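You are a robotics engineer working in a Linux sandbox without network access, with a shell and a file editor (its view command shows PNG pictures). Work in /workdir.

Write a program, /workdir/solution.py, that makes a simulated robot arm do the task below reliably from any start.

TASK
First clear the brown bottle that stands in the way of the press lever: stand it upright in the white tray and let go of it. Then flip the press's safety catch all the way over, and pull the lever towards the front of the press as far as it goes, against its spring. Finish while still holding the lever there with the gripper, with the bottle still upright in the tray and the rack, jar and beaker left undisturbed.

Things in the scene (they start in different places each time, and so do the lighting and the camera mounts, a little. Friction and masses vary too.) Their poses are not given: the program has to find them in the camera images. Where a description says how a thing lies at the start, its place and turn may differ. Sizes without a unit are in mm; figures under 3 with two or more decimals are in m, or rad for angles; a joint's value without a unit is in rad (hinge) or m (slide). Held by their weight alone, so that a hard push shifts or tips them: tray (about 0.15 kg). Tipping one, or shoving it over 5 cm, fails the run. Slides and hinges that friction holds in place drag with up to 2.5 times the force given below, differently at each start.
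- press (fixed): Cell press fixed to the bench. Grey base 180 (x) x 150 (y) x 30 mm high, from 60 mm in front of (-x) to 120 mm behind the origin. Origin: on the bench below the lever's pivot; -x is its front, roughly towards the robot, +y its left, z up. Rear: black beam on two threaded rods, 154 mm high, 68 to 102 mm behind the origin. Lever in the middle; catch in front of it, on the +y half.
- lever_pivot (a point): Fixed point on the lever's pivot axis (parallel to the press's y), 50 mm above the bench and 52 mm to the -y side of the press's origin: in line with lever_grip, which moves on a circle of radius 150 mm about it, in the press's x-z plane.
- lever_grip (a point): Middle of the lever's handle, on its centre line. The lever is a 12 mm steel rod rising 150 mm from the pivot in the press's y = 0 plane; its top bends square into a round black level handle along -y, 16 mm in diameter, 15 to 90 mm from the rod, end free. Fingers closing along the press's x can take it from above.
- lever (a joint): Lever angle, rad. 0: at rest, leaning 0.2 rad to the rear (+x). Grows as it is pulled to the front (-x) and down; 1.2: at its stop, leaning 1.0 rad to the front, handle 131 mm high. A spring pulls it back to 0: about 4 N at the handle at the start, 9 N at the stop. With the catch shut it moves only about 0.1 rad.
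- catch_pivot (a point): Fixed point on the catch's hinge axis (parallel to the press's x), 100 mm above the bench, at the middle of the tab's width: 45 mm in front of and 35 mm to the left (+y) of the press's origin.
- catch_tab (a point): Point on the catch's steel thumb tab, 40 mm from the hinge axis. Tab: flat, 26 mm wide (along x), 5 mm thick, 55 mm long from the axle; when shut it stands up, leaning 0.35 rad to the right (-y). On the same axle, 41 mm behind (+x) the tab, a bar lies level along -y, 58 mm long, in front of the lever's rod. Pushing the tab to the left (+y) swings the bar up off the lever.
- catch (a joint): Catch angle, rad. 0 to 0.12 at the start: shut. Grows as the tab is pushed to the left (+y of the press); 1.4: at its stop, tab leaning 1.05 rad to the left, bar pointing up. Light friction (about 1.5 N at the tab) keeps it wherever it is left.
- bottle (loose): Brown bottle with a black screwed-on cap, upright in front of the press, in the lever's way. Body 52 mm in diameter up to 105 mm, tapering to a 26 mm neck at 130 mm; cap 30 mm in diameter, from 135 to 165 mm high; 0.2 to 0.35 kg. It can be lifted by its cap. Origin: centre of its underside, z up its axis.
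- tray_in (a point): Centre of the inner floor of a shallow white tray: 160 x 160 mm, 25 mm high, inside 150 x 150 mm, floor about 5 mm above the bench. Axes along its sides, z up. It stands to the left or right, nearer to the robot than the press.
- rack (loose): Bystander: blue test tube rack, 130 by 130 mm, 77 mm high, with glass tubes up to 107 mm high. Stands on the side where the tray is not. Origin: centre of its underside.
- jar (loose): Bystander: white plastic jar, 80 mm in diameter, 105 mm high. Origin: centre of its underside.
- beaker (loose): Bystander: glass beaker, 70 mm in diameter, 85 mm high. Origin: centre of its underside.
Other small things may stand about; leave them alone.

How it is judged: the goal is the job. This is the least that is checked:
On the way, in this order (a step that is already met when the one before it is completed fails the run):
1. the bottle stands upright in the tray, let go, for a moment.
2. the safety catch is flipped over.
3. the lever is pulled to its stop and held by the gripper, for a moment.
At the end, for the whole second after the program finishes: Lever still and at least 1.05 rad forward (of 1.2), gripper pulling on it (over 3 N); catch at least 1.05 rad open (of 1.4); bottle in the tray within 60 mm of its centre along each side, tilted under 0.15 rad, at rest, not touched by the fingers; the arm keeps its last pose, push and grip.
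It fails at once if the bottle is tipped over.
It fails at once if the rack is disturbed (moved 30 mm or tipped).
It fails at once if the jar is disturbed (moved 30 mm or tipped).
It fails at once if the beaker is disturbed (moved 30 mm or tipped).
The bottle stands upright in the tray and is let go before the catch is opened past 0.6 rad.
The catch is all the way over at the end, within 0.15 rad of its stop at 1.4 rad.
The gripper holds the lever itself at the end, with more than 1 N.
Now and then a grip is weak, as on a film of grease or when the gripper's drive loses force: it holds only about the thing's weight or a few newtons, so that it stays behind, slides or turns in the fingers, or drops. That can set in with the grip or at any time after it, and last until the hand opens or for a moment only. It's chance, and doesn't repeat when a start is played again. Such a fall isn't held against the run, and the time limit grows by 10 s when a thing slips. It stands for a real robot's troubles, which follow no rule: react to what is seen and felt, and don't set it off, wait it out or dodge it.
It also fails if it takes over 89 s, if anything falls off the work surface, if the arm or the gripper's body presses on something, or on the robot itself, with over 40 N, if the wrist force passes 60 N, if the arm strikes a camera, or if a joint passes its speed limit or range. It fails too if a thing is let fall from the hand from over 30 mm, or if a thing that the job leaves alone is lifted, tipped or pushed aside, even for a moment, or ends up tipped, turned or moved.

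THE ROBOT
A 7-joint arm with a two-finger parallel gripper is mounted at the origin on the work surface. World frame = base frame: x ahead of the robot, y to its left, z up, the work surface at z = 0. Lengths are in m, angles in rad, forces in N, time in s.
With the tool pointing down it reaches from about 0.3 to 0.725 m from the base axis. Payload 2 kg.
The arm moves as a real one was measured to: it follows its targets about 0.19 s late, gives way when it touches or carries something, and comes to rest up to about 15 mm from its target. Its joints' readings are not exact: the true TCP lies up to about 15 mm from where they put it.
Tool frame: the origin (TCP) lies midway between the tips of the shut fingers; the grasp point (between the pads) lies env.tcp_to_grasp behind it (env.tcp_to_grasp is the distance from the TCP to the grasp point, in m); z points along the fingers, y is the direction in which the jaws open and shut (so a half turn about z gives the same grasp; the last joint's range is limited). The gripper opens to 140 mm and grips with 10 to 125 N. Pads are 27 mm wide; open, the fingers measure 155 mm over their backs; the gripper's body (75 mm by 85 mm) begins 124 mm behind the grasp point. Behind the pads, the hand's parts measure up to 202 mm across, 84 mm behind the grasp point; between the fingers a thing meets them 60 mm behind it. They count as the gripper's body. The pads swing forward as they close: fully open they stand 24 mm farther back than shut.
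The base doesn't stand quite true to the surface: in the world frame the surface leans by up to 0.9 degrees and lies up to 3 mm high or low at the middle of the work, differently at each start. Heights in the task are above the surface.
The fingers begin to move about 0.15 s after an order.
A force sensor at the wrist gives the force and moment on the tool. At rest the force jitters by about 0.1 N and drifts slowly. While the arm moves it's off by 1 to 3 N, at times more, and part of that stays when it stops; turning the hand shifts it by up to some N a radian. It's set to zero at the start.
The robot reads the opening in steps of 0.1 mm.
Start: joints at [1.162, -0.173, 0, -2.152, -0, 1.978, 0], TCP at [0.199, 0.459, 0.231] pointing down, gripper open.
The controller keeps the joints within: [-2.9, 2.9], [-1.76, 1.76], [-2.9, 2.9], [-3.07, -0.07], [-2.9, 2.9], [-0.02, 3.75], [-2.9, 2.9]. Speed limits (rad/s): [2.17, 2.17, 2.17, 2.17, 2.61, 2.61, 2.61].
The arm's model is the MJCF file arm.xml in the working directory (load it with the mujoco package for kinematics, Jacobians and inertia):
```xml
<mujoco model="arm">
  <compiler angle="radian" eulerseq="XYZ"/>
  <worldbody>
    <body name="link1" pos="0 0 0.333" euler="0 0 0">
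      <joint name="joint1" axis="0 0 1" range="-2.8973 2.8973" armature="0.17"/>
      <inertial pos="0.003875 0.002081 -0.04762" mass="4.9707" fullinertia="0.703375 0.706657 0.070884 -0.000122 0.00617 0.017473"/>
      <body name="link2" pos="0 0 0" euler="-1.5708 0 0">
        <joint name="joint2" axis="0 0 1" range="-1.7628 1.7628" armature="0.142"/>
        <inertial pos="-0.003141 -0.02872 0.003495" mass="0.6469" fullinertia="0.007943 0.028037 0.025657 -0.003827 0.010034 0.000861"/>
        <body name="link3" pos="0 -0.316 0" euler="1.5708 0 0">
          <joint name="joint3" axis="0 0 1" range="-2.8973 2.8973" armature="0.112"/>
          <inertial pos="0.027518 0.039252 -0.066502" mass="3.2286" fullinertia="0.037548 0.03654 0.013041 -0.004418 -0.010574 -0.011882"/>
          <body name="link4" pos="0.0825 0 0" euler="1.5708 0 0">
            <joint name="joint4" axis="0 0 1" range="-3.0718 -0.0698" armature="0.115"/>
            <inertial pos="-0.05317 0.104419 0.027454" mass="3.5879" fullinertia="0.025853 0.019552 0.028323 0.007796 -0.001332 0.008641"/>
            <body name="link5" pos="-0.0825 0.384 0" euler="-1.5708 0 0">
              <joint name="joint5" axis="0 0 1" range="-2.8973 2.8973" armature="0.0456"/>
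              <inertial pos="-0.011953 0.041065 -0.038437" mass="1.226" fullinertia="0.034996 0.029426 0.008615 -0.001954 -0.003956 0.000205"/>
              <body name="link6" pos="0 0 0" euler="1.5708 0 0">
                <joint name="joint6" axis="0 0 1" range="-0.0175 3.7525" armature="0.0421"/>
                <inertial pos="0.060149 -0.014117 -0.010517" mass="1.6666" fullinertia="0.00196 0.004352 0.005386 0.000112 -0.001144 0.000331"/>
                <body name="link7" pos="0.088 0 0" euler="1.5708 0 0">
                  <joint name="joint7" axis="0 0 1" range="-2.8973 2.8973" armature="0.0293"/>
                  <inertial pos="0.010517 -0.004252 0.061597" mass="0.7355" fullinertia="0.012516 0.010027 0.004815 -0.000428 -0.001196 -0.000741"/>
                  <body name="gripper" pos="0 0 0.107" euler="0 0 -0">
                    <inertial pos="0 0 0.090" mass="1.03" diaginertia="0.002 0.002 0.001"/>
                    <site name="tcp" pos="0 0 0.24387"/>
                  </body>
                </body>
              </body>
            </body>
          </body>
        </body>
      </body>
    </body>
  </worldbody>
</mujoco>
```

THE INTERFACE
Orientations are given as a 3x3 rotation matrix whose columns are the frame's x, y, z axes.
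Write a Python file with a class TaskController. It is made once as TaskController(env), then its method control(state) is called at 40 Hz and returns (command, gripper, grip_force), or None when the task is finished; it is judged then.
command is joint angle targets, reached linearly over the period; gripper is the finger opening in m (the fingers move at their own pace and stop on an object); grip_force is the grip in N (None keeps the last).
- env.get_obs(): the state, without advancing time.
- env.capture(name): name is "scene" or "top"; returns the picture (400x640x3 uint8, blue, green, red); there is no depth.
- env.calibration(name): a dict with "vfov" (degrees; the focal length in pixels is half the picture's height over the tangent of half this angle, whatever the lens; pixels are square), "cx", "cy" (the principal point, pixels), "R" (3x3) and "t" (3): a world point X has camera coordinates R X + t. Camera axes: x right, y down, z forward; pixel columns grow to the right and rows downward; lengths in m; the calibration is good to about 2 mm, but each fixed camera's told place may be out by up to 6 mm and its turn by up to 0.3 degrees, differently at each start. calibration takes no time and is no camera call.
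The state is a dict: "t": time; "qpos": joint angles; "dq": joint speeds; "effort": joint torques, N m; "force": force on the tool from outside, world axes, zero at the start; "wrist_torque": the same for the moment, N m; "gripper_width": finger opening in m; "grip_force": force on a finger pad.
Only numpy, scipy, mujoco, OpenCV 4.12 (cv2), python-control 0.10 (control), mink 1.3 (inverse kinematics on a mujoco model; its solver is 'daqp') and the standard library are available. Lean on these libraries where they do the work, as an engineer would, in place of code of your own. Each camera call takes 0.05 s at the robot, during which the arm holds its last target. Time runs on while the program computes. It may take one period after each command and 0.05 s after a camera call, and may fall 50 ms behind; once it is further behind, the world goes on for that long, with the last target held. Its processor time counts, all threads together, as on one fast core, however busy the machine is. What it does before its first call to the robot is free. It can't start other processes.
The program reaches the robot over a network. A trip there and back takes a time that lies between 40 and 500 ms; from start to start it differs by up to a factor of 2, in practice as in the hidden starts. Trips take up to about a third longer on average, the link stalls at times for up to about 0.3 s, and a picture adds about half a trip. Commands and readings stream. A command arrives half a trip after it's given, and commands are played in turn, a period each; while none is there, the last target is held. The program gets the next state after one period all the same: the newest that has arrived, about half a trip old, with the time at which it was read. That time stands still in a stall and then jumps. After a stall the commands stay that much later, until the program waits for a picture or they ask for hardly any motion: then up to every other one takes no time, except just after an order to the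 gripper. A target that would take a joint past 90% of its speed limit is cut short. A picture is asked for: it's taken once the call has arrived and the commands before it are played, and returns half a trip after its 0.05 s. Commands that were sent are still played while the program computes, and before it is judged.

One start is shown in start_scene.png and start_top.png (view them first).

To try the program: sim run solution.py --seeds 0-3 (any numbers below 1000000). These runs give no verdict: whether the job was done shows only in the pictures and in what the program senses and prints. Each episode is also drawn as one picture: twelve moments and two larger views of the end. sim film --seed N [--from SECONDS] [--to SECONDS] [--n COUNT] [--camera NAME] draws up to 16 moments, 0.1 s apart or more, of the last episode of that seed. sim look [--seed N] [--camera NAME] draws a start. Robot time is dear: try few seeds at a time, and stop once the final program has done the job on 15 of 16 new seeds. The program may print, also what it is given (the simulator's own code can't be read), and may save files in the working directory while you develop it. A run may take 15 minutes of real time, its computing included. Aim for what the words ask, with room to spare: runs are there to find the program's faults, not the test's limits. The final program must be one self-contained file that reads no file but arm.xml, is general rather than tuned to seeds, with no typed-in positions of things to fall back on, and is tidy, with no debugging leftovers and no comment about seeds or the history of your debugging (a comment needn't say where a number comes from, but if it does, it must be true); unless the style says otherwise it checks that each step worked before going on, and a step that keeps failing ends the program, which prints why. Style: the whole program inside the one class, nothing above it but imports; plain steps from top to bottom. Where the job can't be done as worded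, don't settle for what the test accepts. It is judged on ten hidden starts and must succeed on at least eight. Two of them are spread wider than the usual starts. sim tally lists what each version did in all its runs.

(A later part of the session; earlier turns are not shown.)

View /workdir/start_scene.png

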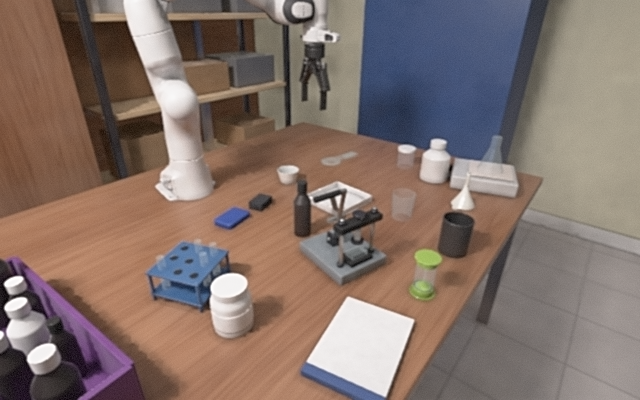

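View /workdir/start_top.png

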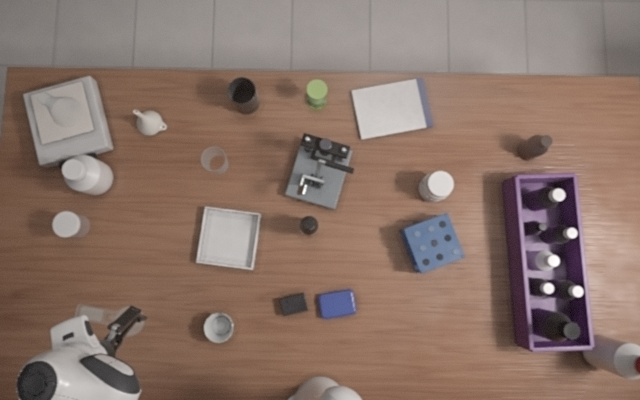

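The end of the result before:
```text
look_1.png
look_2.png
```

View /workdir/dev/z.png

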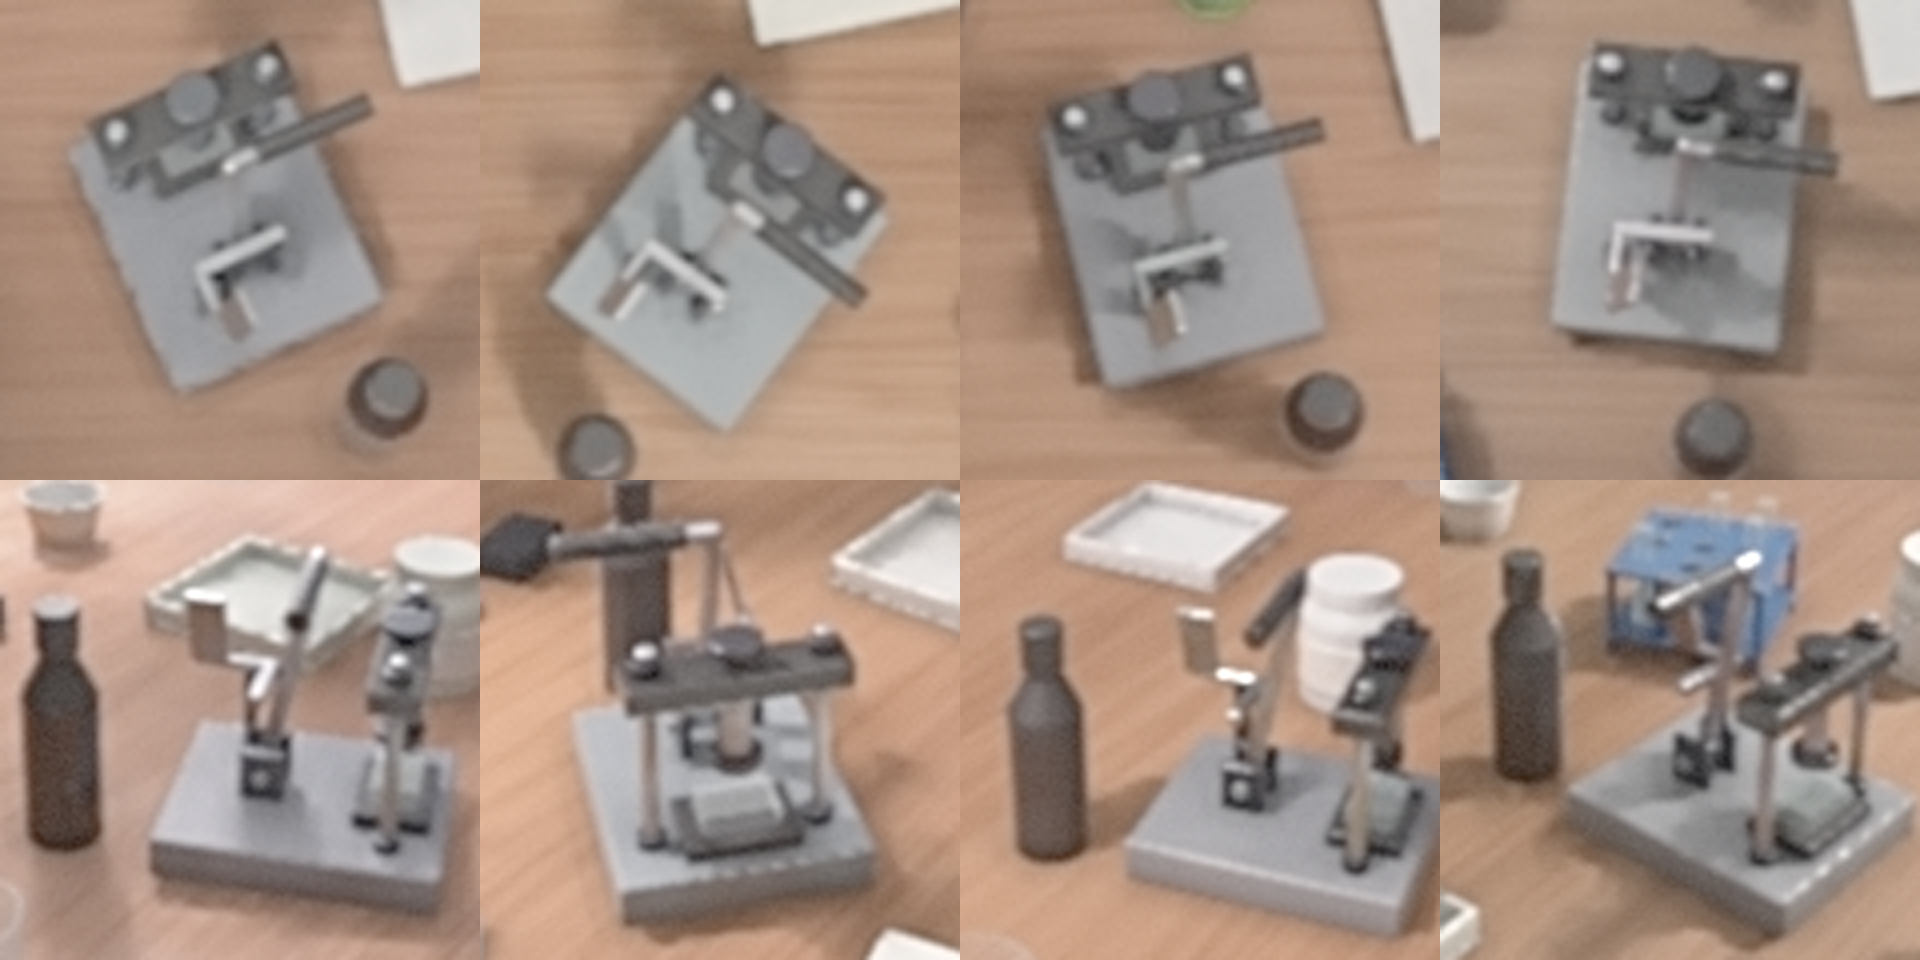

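```bash
cd /workdir; cat > dev/feat.py <<'E'
import pickle,cv2,numpy as np
rows=[]
for s in (1,7,14,18,6):
    d=pickle.load(open(f'data/s{s}.pkl','rb'))
    im=d['top'][0].astype('f4')
    b,g,r=cv2.split(im)
    L=im.mean(2); w=(r-b)/(r+g+b+10)
    c=(slice(70,330),slice(150,510))
    print(s,np.median(L[c]),np.median(w[c]),np.percentile(w[c],[2,10,30,90]), np.std(d['top'][0].astype('f4')-d['top'][1]))
    rows.append(np.vstack([np.clip(w[c]/np.median(w[c])*130+50,0,255),np.clip(L[c]/np.median(L[c])*128,0,255),np.clip((r-b)[c]*2+50,0,255)]))
cv2.imwrite('dev/z.png',np.hstack(rows))
E
python dev/feat.py
```

View /workdir/dev/z.png

```text
1 122.0 0.16216215 [-0.1178344   0.01298701  0.15331808  0.17320262] 2.0852795
7 116.666664 0.1388889 [-0.14976023  0.00502513  0.12121212  0.15469614] 2.1621354
14 109.666664 0.13905326 [-0.13953489  0.00525394  0.11330049  0.15705128] 2.2631655
18 115.0 0.15263158 [-0.14035088  0.00838926  0.1421801   0.16397849] 2.2402463
6 112.333336 0.16216215 [-0.12074304  0.01886792  0.15235457  0.17821783] 2.2529671
[ WARN:0@0.150] global loadsave.cpp:1063 imwrite_ Unsupported depth image for selected encoder is fallbacked to CV_8U.
```

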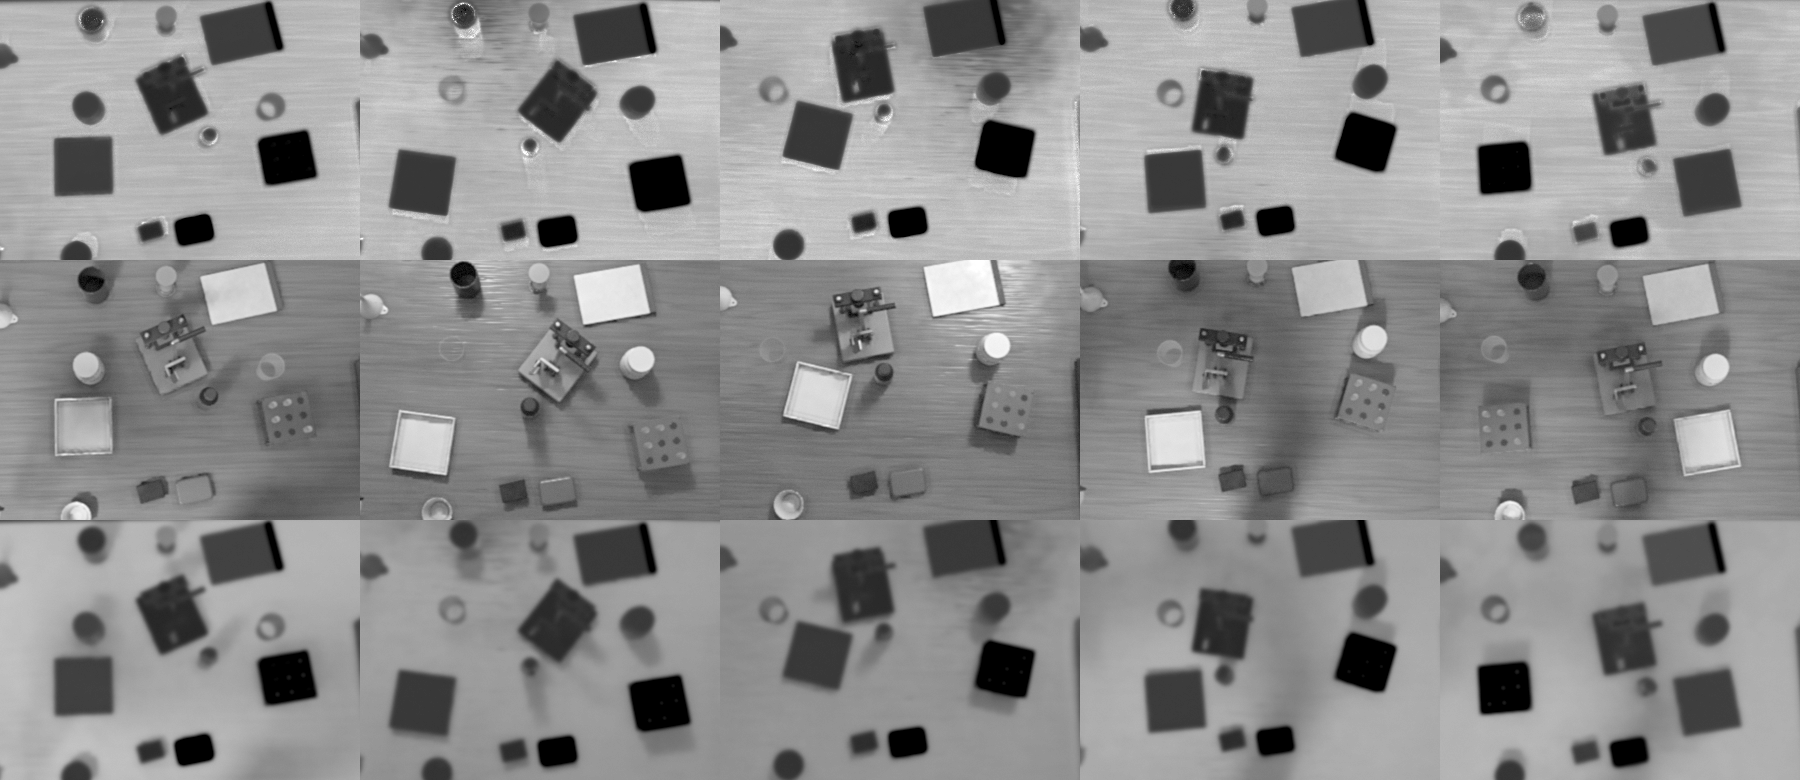

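```bash
cd /workdir; cat > dev/vis.py <<'E'
import cv2
import numpy as np
from scipy.ndimage import map_coordinates
from scipy.optimize import minimize
class V:
    def look(self, name):
        picture = self.env.capture(name).astype(np.float32)
        blue, _, red = cv2.split(picture)
        light = picture.mean(axis=2) + 5
        warmth = (red - blue) / light
        bench = np.s_[120:340, 140:500]
        light = np.log(light / np.median(light[bench]))
        warmth /= np.median(warmth[bench])
        return {"camera": self.env.calibration(name), "light": cv2.GaussianBlur(light, (0, 0), 0.6),
                "neutral": np.clip(1 - np.abs(warmth), 0, 1),
                "dark": np.clip(-light / 0.6, 0, 1), "bright": np.clip(light / 0.3, 0, 1)}

    @staticmethod
    def project(view, points):
        camera = view["camera"]
        focal = 200 / np.tan(np.radians(camera["vfov"]) / 2)
        seen = points @ camera["R"].T + camera["t"]
        return focal * seen[..., :2] / seen[..., 2:] + [camera["cx"], camera["cy"]]

    def sample(self, view, feature, points):
        pixels = self.project(view, points)
        return map_coordinates(view[feature], [pixels[..., 1], pixels[..., 0]], order=1, mode="nearest")

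    @staticmethod
    def turn(yaw):
        c, s = np.cos(yaw), np.sin(yaw)
        return np.array([[c, -s, 0], [s, c, 0], [0, 0, 1]])

    def placed(self, pose, points):
        return np.asarray(points) @ self.turn(pose[2]).T + [pose[0], pose[1], 0]

    @staticmethod
    def patch(x0, x1, y0, y1, z):
        x, y = np.meshgrid(np.arange(x0, x1 + 1e-6, 0.004), np.arange(y0, y1 + 1e-6, 0.004))
        return np.column_stack([x.ravel(), y.ravel(), np.full(x.size, z)])

    @staticmethod
    def outline(x0, x1, y0, y1, z, grow=0.0, sides="frlb"):
        x, y = np.linspace(x0, x1, 22)[1:-1], np.linspace(y0, y1, 22)[1:-1]
        edges = {"f": (x0 - grow, y), "b": (x1 + grow, y), "r": (x, y0 - grow), "l": (x, y1 + grow)}
        return np.vstack([np.column_stack(np.broadcast_arrays(*edges[side], z)) for side in sides])

    @staticmethod
    def circle(radius, z):
        angle = np.linspace(0, 2 * np.pi, 36, endpoint=False)
        return np.column_stack([radius * np.cos(angle), radius * np.sin(angle), np.full(36, z)])

    def search(self, view, parts, yaws, allowed):
        cell, half = 0.004, 40
        x, y = np.meshgrid(np.arange(0.1, 0.95, cell), np.arange(-0.65, 0.65, cell), indexing="ij")
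        plans = {(f, p[0, 2]): None for f, p, _ in parts}
        for f, z in plans:
            plans[f, z] = self.sample(view, f, np.dstack([x, y, np.full(x.shape, z)]))
        barred = ~allowed(x, y)
        best = (-np.inf, None)
        for yaw in yaws:
            kernels = {key: np.zeros((2 * half + 1,) * 2, np.float32) for key in plans}
            for feature, points, weight in parts:
                index = np.rint(points @ self.turn(yaw).T / cell).astype(int) + half
                np.add.at(kernels[feature, points[0, 2]], (index[:, 0], index[:, 1]), weight / len(points))
            score = sum(cv2.filter2D(plans[key], -1, kernels[key]) for key in plans)
            score[barred] = -np.inf
            peak = np.unravel_index(score.argmax(), score.shape)
            if score[peak] > best[0]:
                best = (score[peak], np.array([x[peak], y[peak], yaw]))
        return best

    def refine(self, view, parts, pose):
        def cost(p):
            return -sum(w * self.sample(view, f, self.placed(p, points)).mean() for f, points, w in parts)
        simplex = pose + np.vstack([np.zeros(3), np.diag([0.003, 0.003, 0.04])])
        return minimize(cost, pose, method="Nelder-Mead",
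                        options={"initial_simplex": simplex, "xatol": 3e-4, "fatol": 1e-3}).x

    def edge(self, feature, box, weight, sides="frlb", reach=0.003):
        return [(feature, self.outline(*box, -reach, sides), weight),
                (feature, self.outline(*box, reach, sides), -weight)]

    def find_press(self, view):
        base = (-0.06, 0.12, -0.075, 0.075, 0.03)
        beam = (0.068, 0.102, -0.062, 0.062, 0.154)
        handle = (0.022, 0.038, -0.09, -0.015, 0.197)
        parts = [("neutral", self.patch(*base), 1), ("neutral", self.outline(*base, 0.012, "frl"), -1),
                 ("dark", self.patch(*beam), 0.7), ("dark", self.patch(*handle), 0.3),
                 ("dark", self.patch(-0.06, 0, -0.075, 0.075, 0.03), -0.5)]
        score, pose = self.search(view, parts, np.arange(-1.2, 1.21, 0.1), lambda x, y: np.hypot(x, y) < 0.85)
        parts = (self.edge("neutral", base, 1, "frl", 0.005) + self.edge("light", beam, -0.5, "rlb")
                 + self.edge("light", handle, -0.5, "frb"))
        return score, self.refine(view, parts, pose)

    def find_tray(self, view, press):
        rim = (-0.08, 0.08, -0.08, 0.08, 0.025)
        parts = [("neutral", self.patch(*rim), 0.5), ("bright", self.patch(*rim), 0.5),
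                 ("neutral", self.outline(*rim, 0.012), -0.5), ("bright", self.outline(*rim, 0.012), -0.5)]
        score, pose = self.search(view, parts, np.arange(-0.8, 0.8, 0.1),
                                  lambda x, y: (x < press[0] + 0.05) & (np.abs(np.hypot(x, y) - 0.52) < 0.26))
        return score, self.refine(view, self.edge("light", rim, 1), pose)

    def find_bottle(self, view, near, radius):
        parts = [("light", self.circle(r, 0.105), -1 / 3) for r in (0.008, 0.015, 0.021)]
        parts += [("light", self.circle(0.033, 0.105), 1)]
        score, pose = self.search(view, parts, [0.0], lambda x, y: np.hypot(x - near[0], y - near[1]) < radius)
        parts = [("light", self.circle(0.023, 0.105), -1), ("light", self.circle(0.029, 0.105), 1)]
        return score, self.refine(view, parts, pose)
E
cat > dev/tv.py <<'E'
import pickle,cv2,numpy as np,time,sys
sys.path.insert(0,'dev')
from vis import V
class Env:
    def capture(s,n): return s.d[n][s.k]
    def calibration(s,n): return s.d[n+'_cal']
v=V(); v.env=Env(); tiles=[];t2=[]
for s in range(20):
    v.env.d=pickle.load(open(f'data/s{s}.pkl','rb')); v.env.k=0
    t=time.process_time()
    w=v.look('top'); sp,p=v.find_press(w); st,tr=v.find_tray(w,p); sb,b=v.find_bottle(w,v.placed(p,[-.13,-.03,0]),.075)
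    inv=lambda q: np.round(1000*(v.turn(p[2]).T@[q[0]-p[0],q[1]-p[1],0])[:2])
    print(s,'%.2fs'%(time.process_time()-t),np.round([sp,st,sb],2),p.round(3),tr.round(3),b[:2].round(3),inv(b),inv(tr))
    for name,T in (('top',tiles),('scene',t2)):
        w=v.look(name); K=4
        im=cv2.resize(v.env.capture(name),None,fx=K,fy=K,interpolation=cv2.INTER_CUBIC)
        for pose,pts in ((p,v.outline(-0.06, 0.12, -0.075, 0.075, 0.03)),(p,v.outline(0.068, 0.102, -0.062, 0.062, 0.154)),(p,v.outline(0.022, 0.038, -0.09, -0.015, 0.197)),(tr,v.outline(-0.08, 0.08, -0.08, 0.08, 0.025)),(b,v.circle(.026,.105)),(b,v.circle(.015,.165))):
            for u in (v.project(w,v.placed(pose,pts))+.5)*K-.5: im[int(round(u[1])),int(round(u[0]))]=(0,255,0)
        c=(v.project(w,v.placed(p,[-.01,-.0,.08]))*K).astype(int)
        T.append(im[c[1]-240:c[1]+240,c[0]-240:c[0]+240])
cv2.imwrite('dev/z.png',np.vstack([np.hstack(tiles[i*4:i*4+4]) for i in range(3)]))
cv2.imwrite('dev/z2.png',np.vstack([np.hstack(t2[i*4:i*4+4]) for i in range(3)]))
E
python dev/tv.py
```

View /workdir/dev/z.png

View /workdir/dev/z2.png

```text
0 0.85s [1.57 0.91 0.36] [ 0.583 -0.114 -0.21 ] [ 0.481 -0.361 -0.251] [ 0.466 -0.108] [-116.  -18.] [ -49. -263.]
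1 0.64s [1.41 0.82 0.36] [0.618 0.008 0.411] [0.45  0.275 0.013] [ 0.52  -0.076] [-123.  -38.] [-47. 312.]
2 0.66s [1.62 0.92 0.44] [0.683 0.023 0.146] [ 0.488 -0.307 -0.171] [ 0.569 -0.021] [-119.  -26.] [-241. -297.]
3 0.64s [1.49 0.89 0.37] [ 0.635  0.015 -0.093] [ 0.526 -0.257  0.013] [ 0.507 -0.011] [-126.  -38.] [ -84. -280.]
4 0.61s [1.51 0.91 0.4 ] [0.65  0.108 0.024] [ 0.414  0.395 -0.015] [0.532 0.068] [-120.  -37.] [-229.  293.]
5 0.60s [1.62 0.93 0.41] [ 0.598 -0.039 -0.373] [ 0.516 -0.312 -0.139] [ 0.465 -0.032] [-127.  -41.] [  23. -283.]
6 0.68s [1.49 0.85 0.28] [ 0.555 -0.039  0.225] [ 0.409 -0.266  0.182] [ 0.45  -0.092] [-115.  -28.] [-194. -189.]
7 0.69s [1.36 0.88 0.44] [ 0.603 -0.023 -0.633] [ 0.393  0.332 -0.106] [0.493 0.034] [-123.  -19.] [-380.  161.]
8 0.83s [1.45 0.8  0.46] [0.56  0.047 0.313] [ 0.484 -0.195 -0.124] [ 0.461 -0.026] [-117.  -39.] [-147. -208.]
9 0.85s [1.59 0.88 0.49] [0.595 0.002 0.18 ] [ 0.496 -0.349 -0.219] [ 0.48  -0.034] [-119.  -16.] [-159. -328.]
10 0.85s [1.43 0.81 0.34] [0.562 0.056 0.063] [ 0.389  0.235 -0.088] [ 0.443 -0.001] [-122.  -49.] [-162.  189.]
11 0.83s [1.47 0.86 0.43] [ 0.566 -0.06  -0.658] [0.563 0.279 0.011] [0.456 0.005] [-127.  -16.] [-210.  266.]
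12 0.82s [1.57 0.91 0.36] [ 0.626  0.123 -0.299] [0.389 0.378 0.011] [0.495 0.116] [-123.  -45.] [-302.  174.]
13 0.87s [1.52 0.85 0.31] [0.635 0.1   0.004] [0.437 0.22  0.158] [0.507 0.082] [-129.  -17.] [-198.  121.]
14 0.83s [1.31 0.91 0.48] [0.674 0.09  0.226] [ 0.506  0.218 -0.215] [0.565 0.033] [-119.  -31.] [-136.  162.]
15 0.80s [1.1  0.87 0.28] [ 0.548  0.001 -0.544] [0.389 0.25  0.171] [0.42  0.022] [-121.  -48.] [-265.  130.]
16 0.73s [1.51 0.91 0.49] [0.652 0.032 0.251] [0.336 0.416 0.095] [ 0.548 -0.048] [-120.  -52.] [-210.  450.]
17 0.58s [1.44 0.73 0.35] [0.57  0.087 0.192] [0.394 0.306 0.048] [0.455 0.024] [-126.  -40.] [-132.  248.]
18 0.60s [1.63 0.84 0.46] [ 0.566  0.12  -0.133] [0.376 0.245 0.119] [0.449 0.103] [-113.  -33.] [-205.   98.]
19 0.56s [1.55 0.88 0.41] [ 0.604  0.101 -0.193] [ 0.526  0.405 -0.024] [0.476 0.097] [-125.  -28.] [-135.  283.]
```

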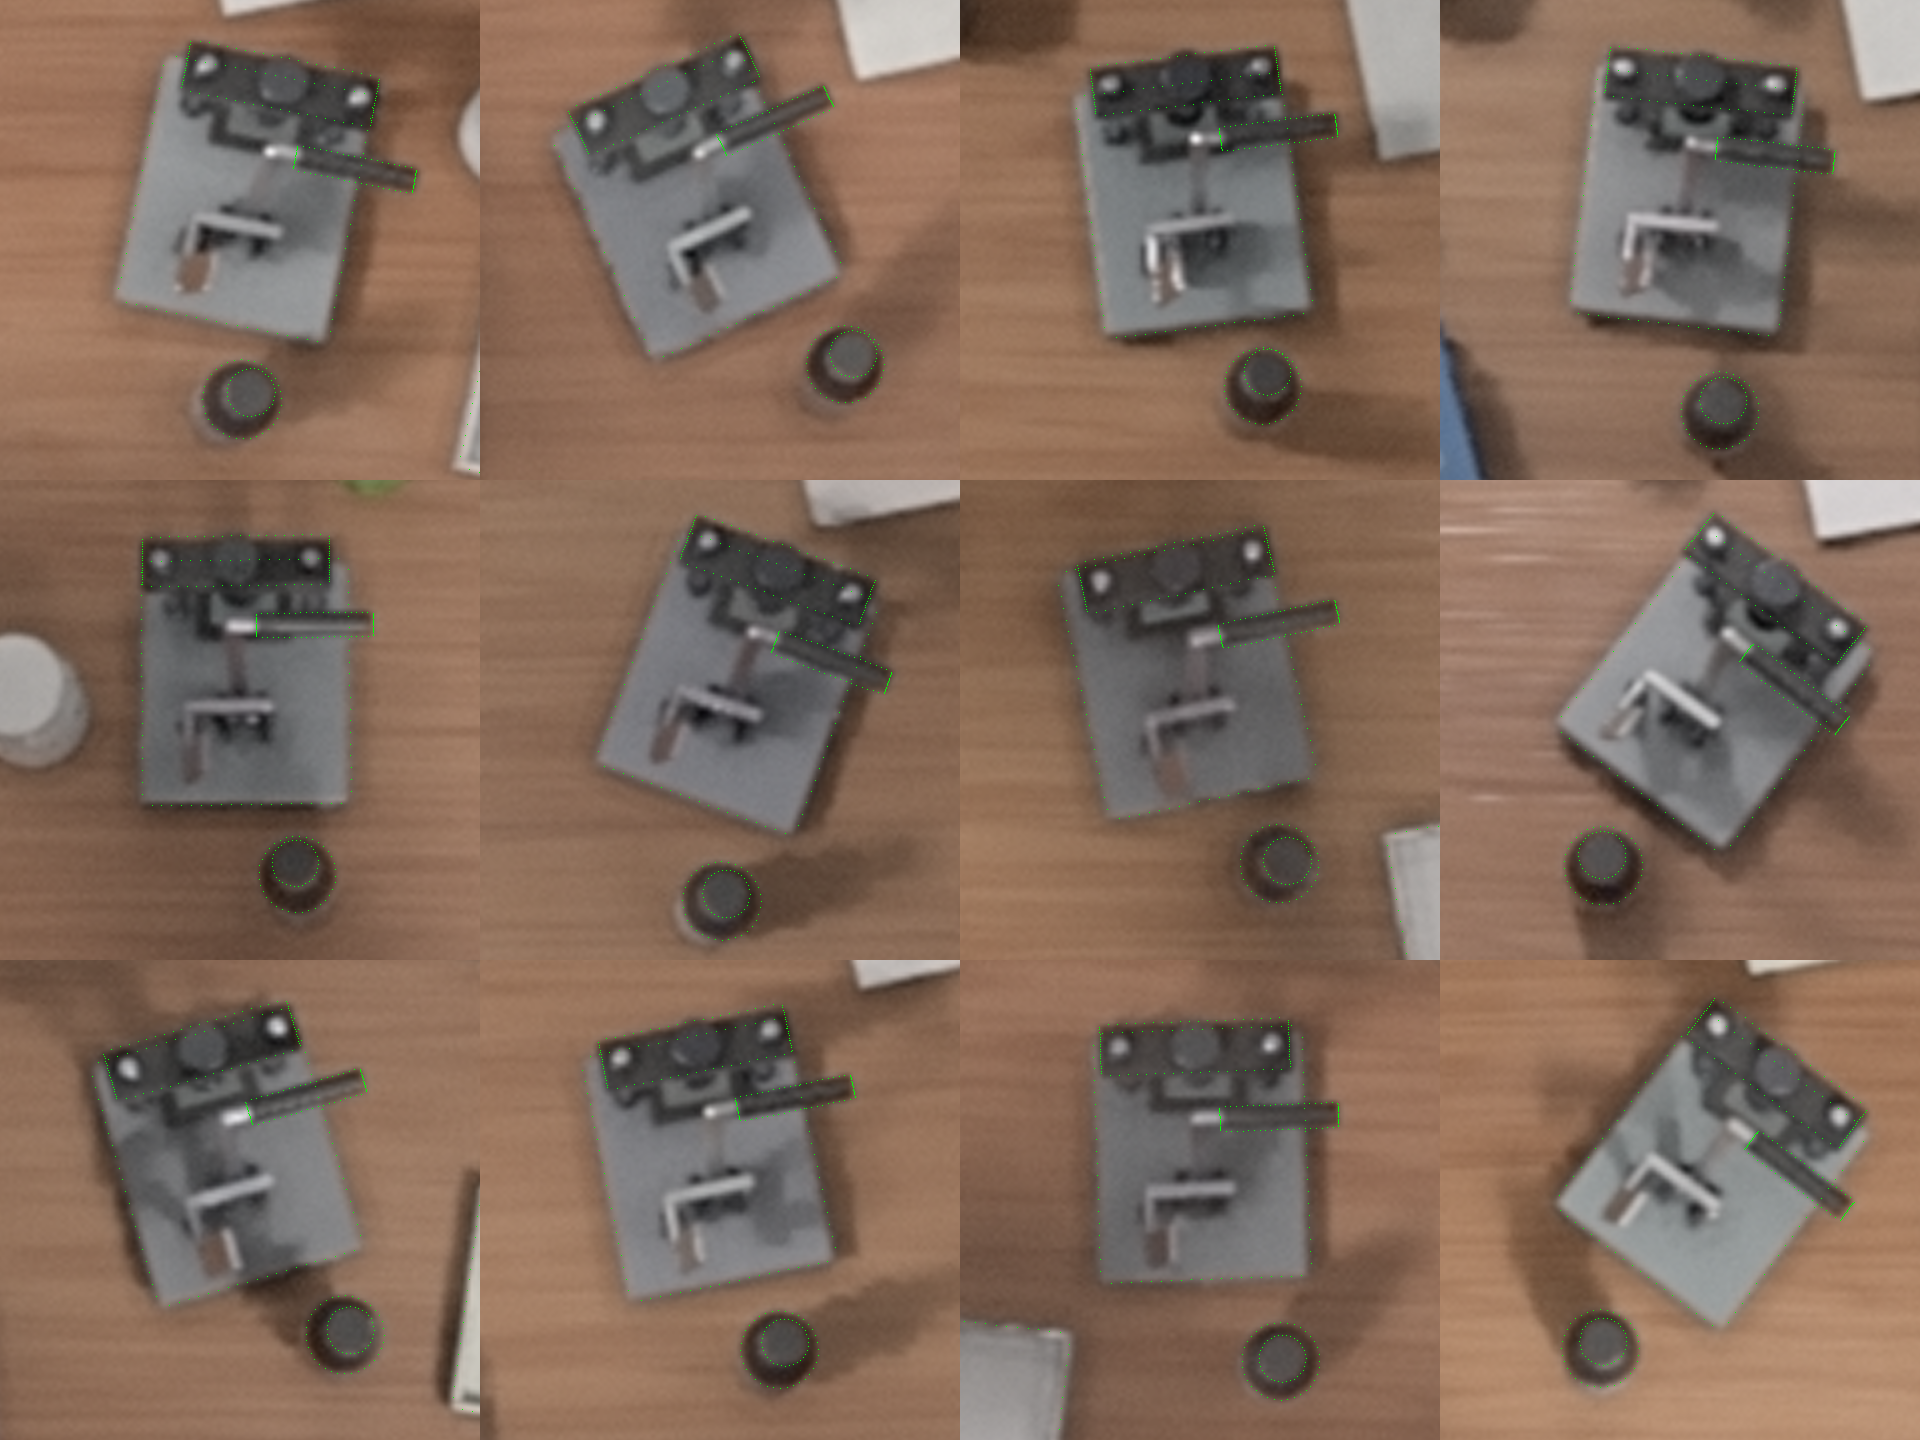

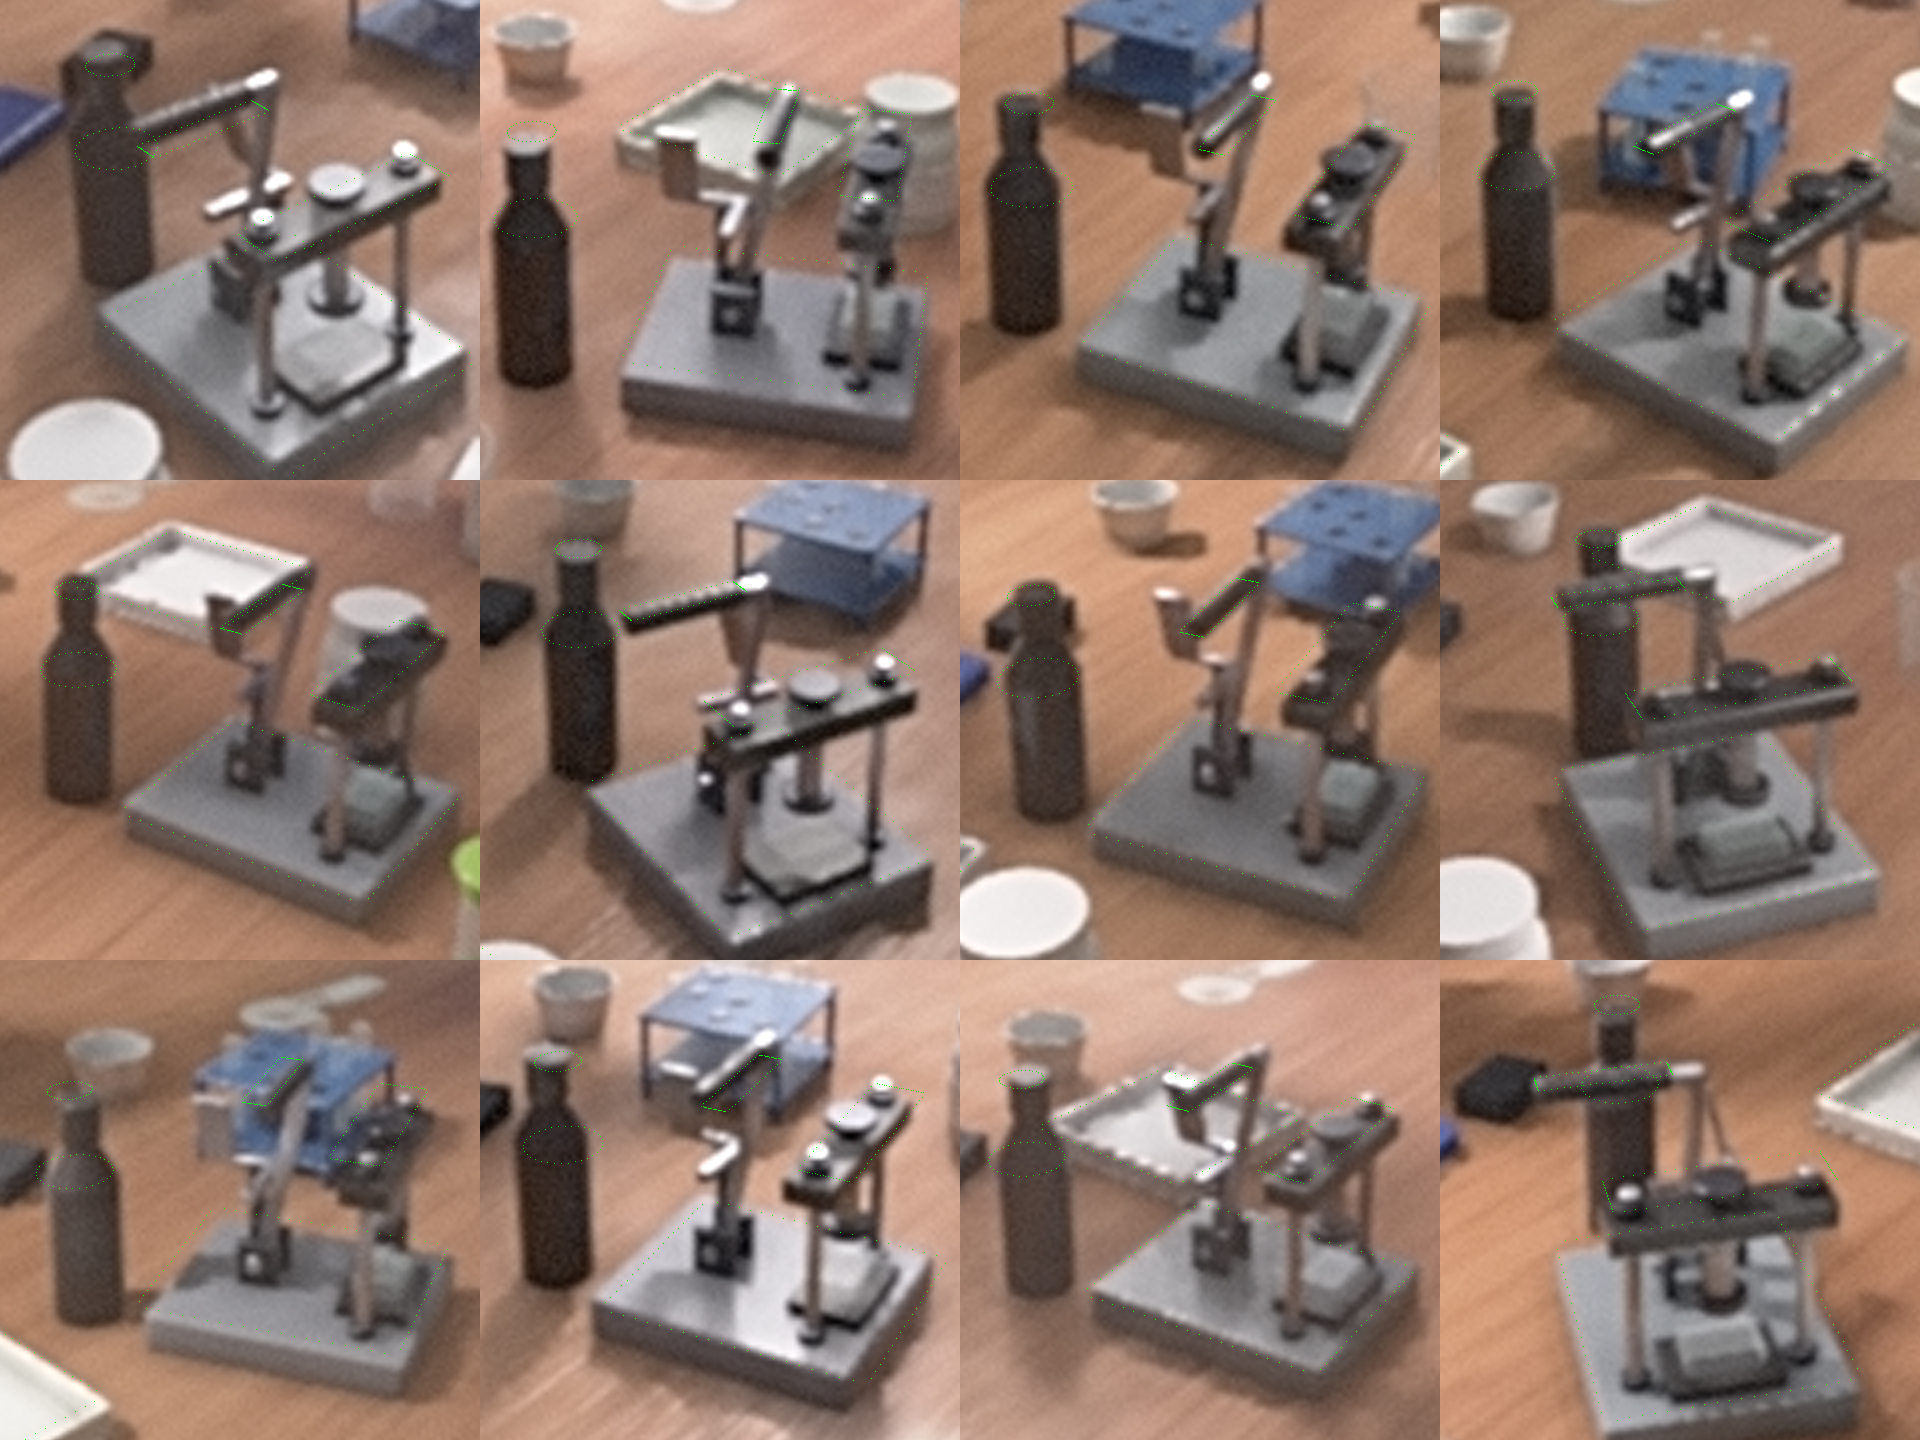

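```bash
cd /workdir; cat > dev/exp1.py <<'E'
import sys,pickle,os; sys.path.insert(0,'/workdir/dev')
import numpy as np, mujoco, mink
from vis import V
from scipy.spatial.transform import Rotation as Rot
class TaskController(V):
    def __init__(s,env):
        s.env=env
        s.model=mujoco.MjModel.from_xml_path('arm.xml')
        s.cfg=mink.Configuration(s.model); s.fk=mink.Configuration(s.model)
        s.task=mink.FrameTask('tcp','site',1.0,0.5)
        s.post=mink.PostureTask(s.model,cost=[0,0,.02,0,0,0,0]); s.post.set_target(np.zeros(7))
        s.st=env.get_obs(); s.cfg.update(s.st['qpos'])
        s.p,s.R=s.pose(s.st['qpos']); s.w=0.14; s.log=[]; s.g=s.run(); s.tag=''
    def pose(s,q):
        s.fk.update(q); T=s.fk.get_transform_frame_to_world('tcp','site'); return T.translation(),T.rotation().as_matrix()
    def control(s,st):
        s.st=st
        try: next(s.g)
        except StopIteration:
            pickle.dump(s.log,open('/workdir/data/l%d.pkl'%os.getpid(),'wb')); print(os.getpid()); return None
        s.task.set_target(mink.SE3.from_rotation_and_translation(mink.SO3.from_matrix(s.R),s.p))
        for _ in range(2): s.cfg.integrate_inplace(mink.solve_ik(s.cfg,[s.task,s.post],1.0,'daqp',1e-5),1.0)
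        s.log.append(dict(st,cmd=s.cfg.q.copy(),pc=s.p.copy(),pm=s.pose(st['qpos'])[0],tag=s.tag))
        return s.cfg.q.copy(),s.w,40
    def move(s,p,T,R=None):
        p0,R0=s.p,s.R; rv=Rot.from_matrix((s.R if R is None else R)@R0.T).as_rotvec(); n=int(T*40)
        for i in range(1,n+1):
            u=i/n; u=u**3*(10-15*u+6*u*u); s.p=p0+u*(p-p0); s.R=Rot.from_rotvec(u*rv).as_matrix()@R0; yield
    def wait(s,T):
        for _ in range(int(T*40)): yield
    def touch(s,d,v=.02,mx=.07):
        f0=s.st['force'].copy()
        for i in range(int(mx/v*40)):
            s.p=s.p+d*v/40; yield
            if -(s.st['force']-f0)@d>5: break
        yield from s.wait(1)
        print('touch',s.st['t'],1000*s.loc(s.pose(s.st['qpos'])[0]),1000*s.loc(s.p),s.st['force']-f0)
    def loc(s,p): return s.turn(s.press[2]).T@(p-[*s.press[:2],0])
    def run(s):
        w=s.look('top'); _,s.press=s.find_press(w); P=lambda *a:s.placed(s.press,np.array(a)); A=s.turn(s.press[2])
        R=A@np.diag([1,-1,-1]); s.w=0
        yield from s.move(P(-.03,-.052,.25),2.5,R); yield from s.wait(1.5)
        yield from s.move(P(-.025,-.052,.18),1); yield from s.wait(1)
        yield from s.touch(A[:,0])
        c=s.loc(s.pose(s.st['qpos'])[0])
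        yield from s.move(P(c[0]-.01,-.052,.18),.5)
        yield from s.move(P(c[0]-.01,-.052,.235),.7)
        yield from s.move(P(c[0]+.0215,-.052,.235),.7); yield from s.wait(.6)
        yield from s.touch(-A[:,2])
        z=s.loc(s.pose(s.st['qpos'])[0])[2]
        yield from s.move(P(c[0]+.0215,-.052,z+.02),.5)
        yield from s.move(P(c[0]+.0215,-.13,z+.02),.8)
        yield from s.move(P(c[0]+.0215,-.13,z-.016),.7); yield from s.wait(.6)
        yield from s.touch(A[:,1])
        s.im=[s.env.capture('scene')]
        yield from s.move(P(c[0]+.0215,-.13,z-.016),.7); yield from s.wait(.6)
E
sim run dev/exp1.py --seeds 0-1; ls pics data
```

```text
seed 0: ran (23.62 s, 0.26 s of it while the program computed)
  peaks (forces smoothed over 0.04 s; joint_speed as a share of its limit): {'wrist_N': 6.73, 'joint_speed': 0.61}
  printed:
    touch 10.2917 [ 13.8132667  -53.22792873 178.31974985] [ 33.5 -52.  180. ] [-6.55337585 -0.17617207  2.17813426]
    touch 15.3667 [ 32.45965633 -53.52990323 210.57178317] [ 35.3132667 -52.        203.5      ] [-1.57254314 -0.21547101  4.07349826]
    touch 20.8167 [  35.94680124 -108.46383296  193.04473272] [ 35.3132667  -93.         194.57178317] [-1.82289527 -5.51441674  0.86181078]
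    4953
seed 1: ran (23.77 s, 0.32 s of it while the program computed)
  peaks (forces smoothed over 0.04 s; joint_speed as a share of its limit): {'wrist_N': 7.36, 'joint_speed': 0.5}
  printed:
    touch 10.6167 [ 16.11725785 -53.03096903 178.37127245] [ 38. -52. 180.] [-5.94419568 -3.65778368  1.7781018 ]
    touch 15.85 [ 34.18961392 -52.90669419 208.10039064] [ 37.61725785 -52.         200.5       ] [-1.45449495 -0.19800451  4.49758762]
    touch 20.875 [  39.79231741 -120.13658292  188.50080444] [  37.61725785 -101.5         192.10039064] [ 2.06293034 -6.06527704 -1.38369531]
    4954
seed 0 drawn, picture: /workdir/pics/film_22_0.png
seed 1 drawn, picture: /workdir/pics/film_22_1.png
2 run
data:
l4953.pkl
l4954.pkl
s0.pkl
s1.pkl
s10.pkl
s11.pkl
s12.pkl
s13.pkl
s14.pkl
s15.pkl
s16.pkl
s17.pkl
s18.pkl
s19.pkl
s2.pkl
s3.pkl
s4.pkl
s5.pkl
s6.pkl
s7.pkl
s8.pkl
s9.pkl

pics:
film_22_0.png
film_22_1.png
look_1.png
look_2.png
```

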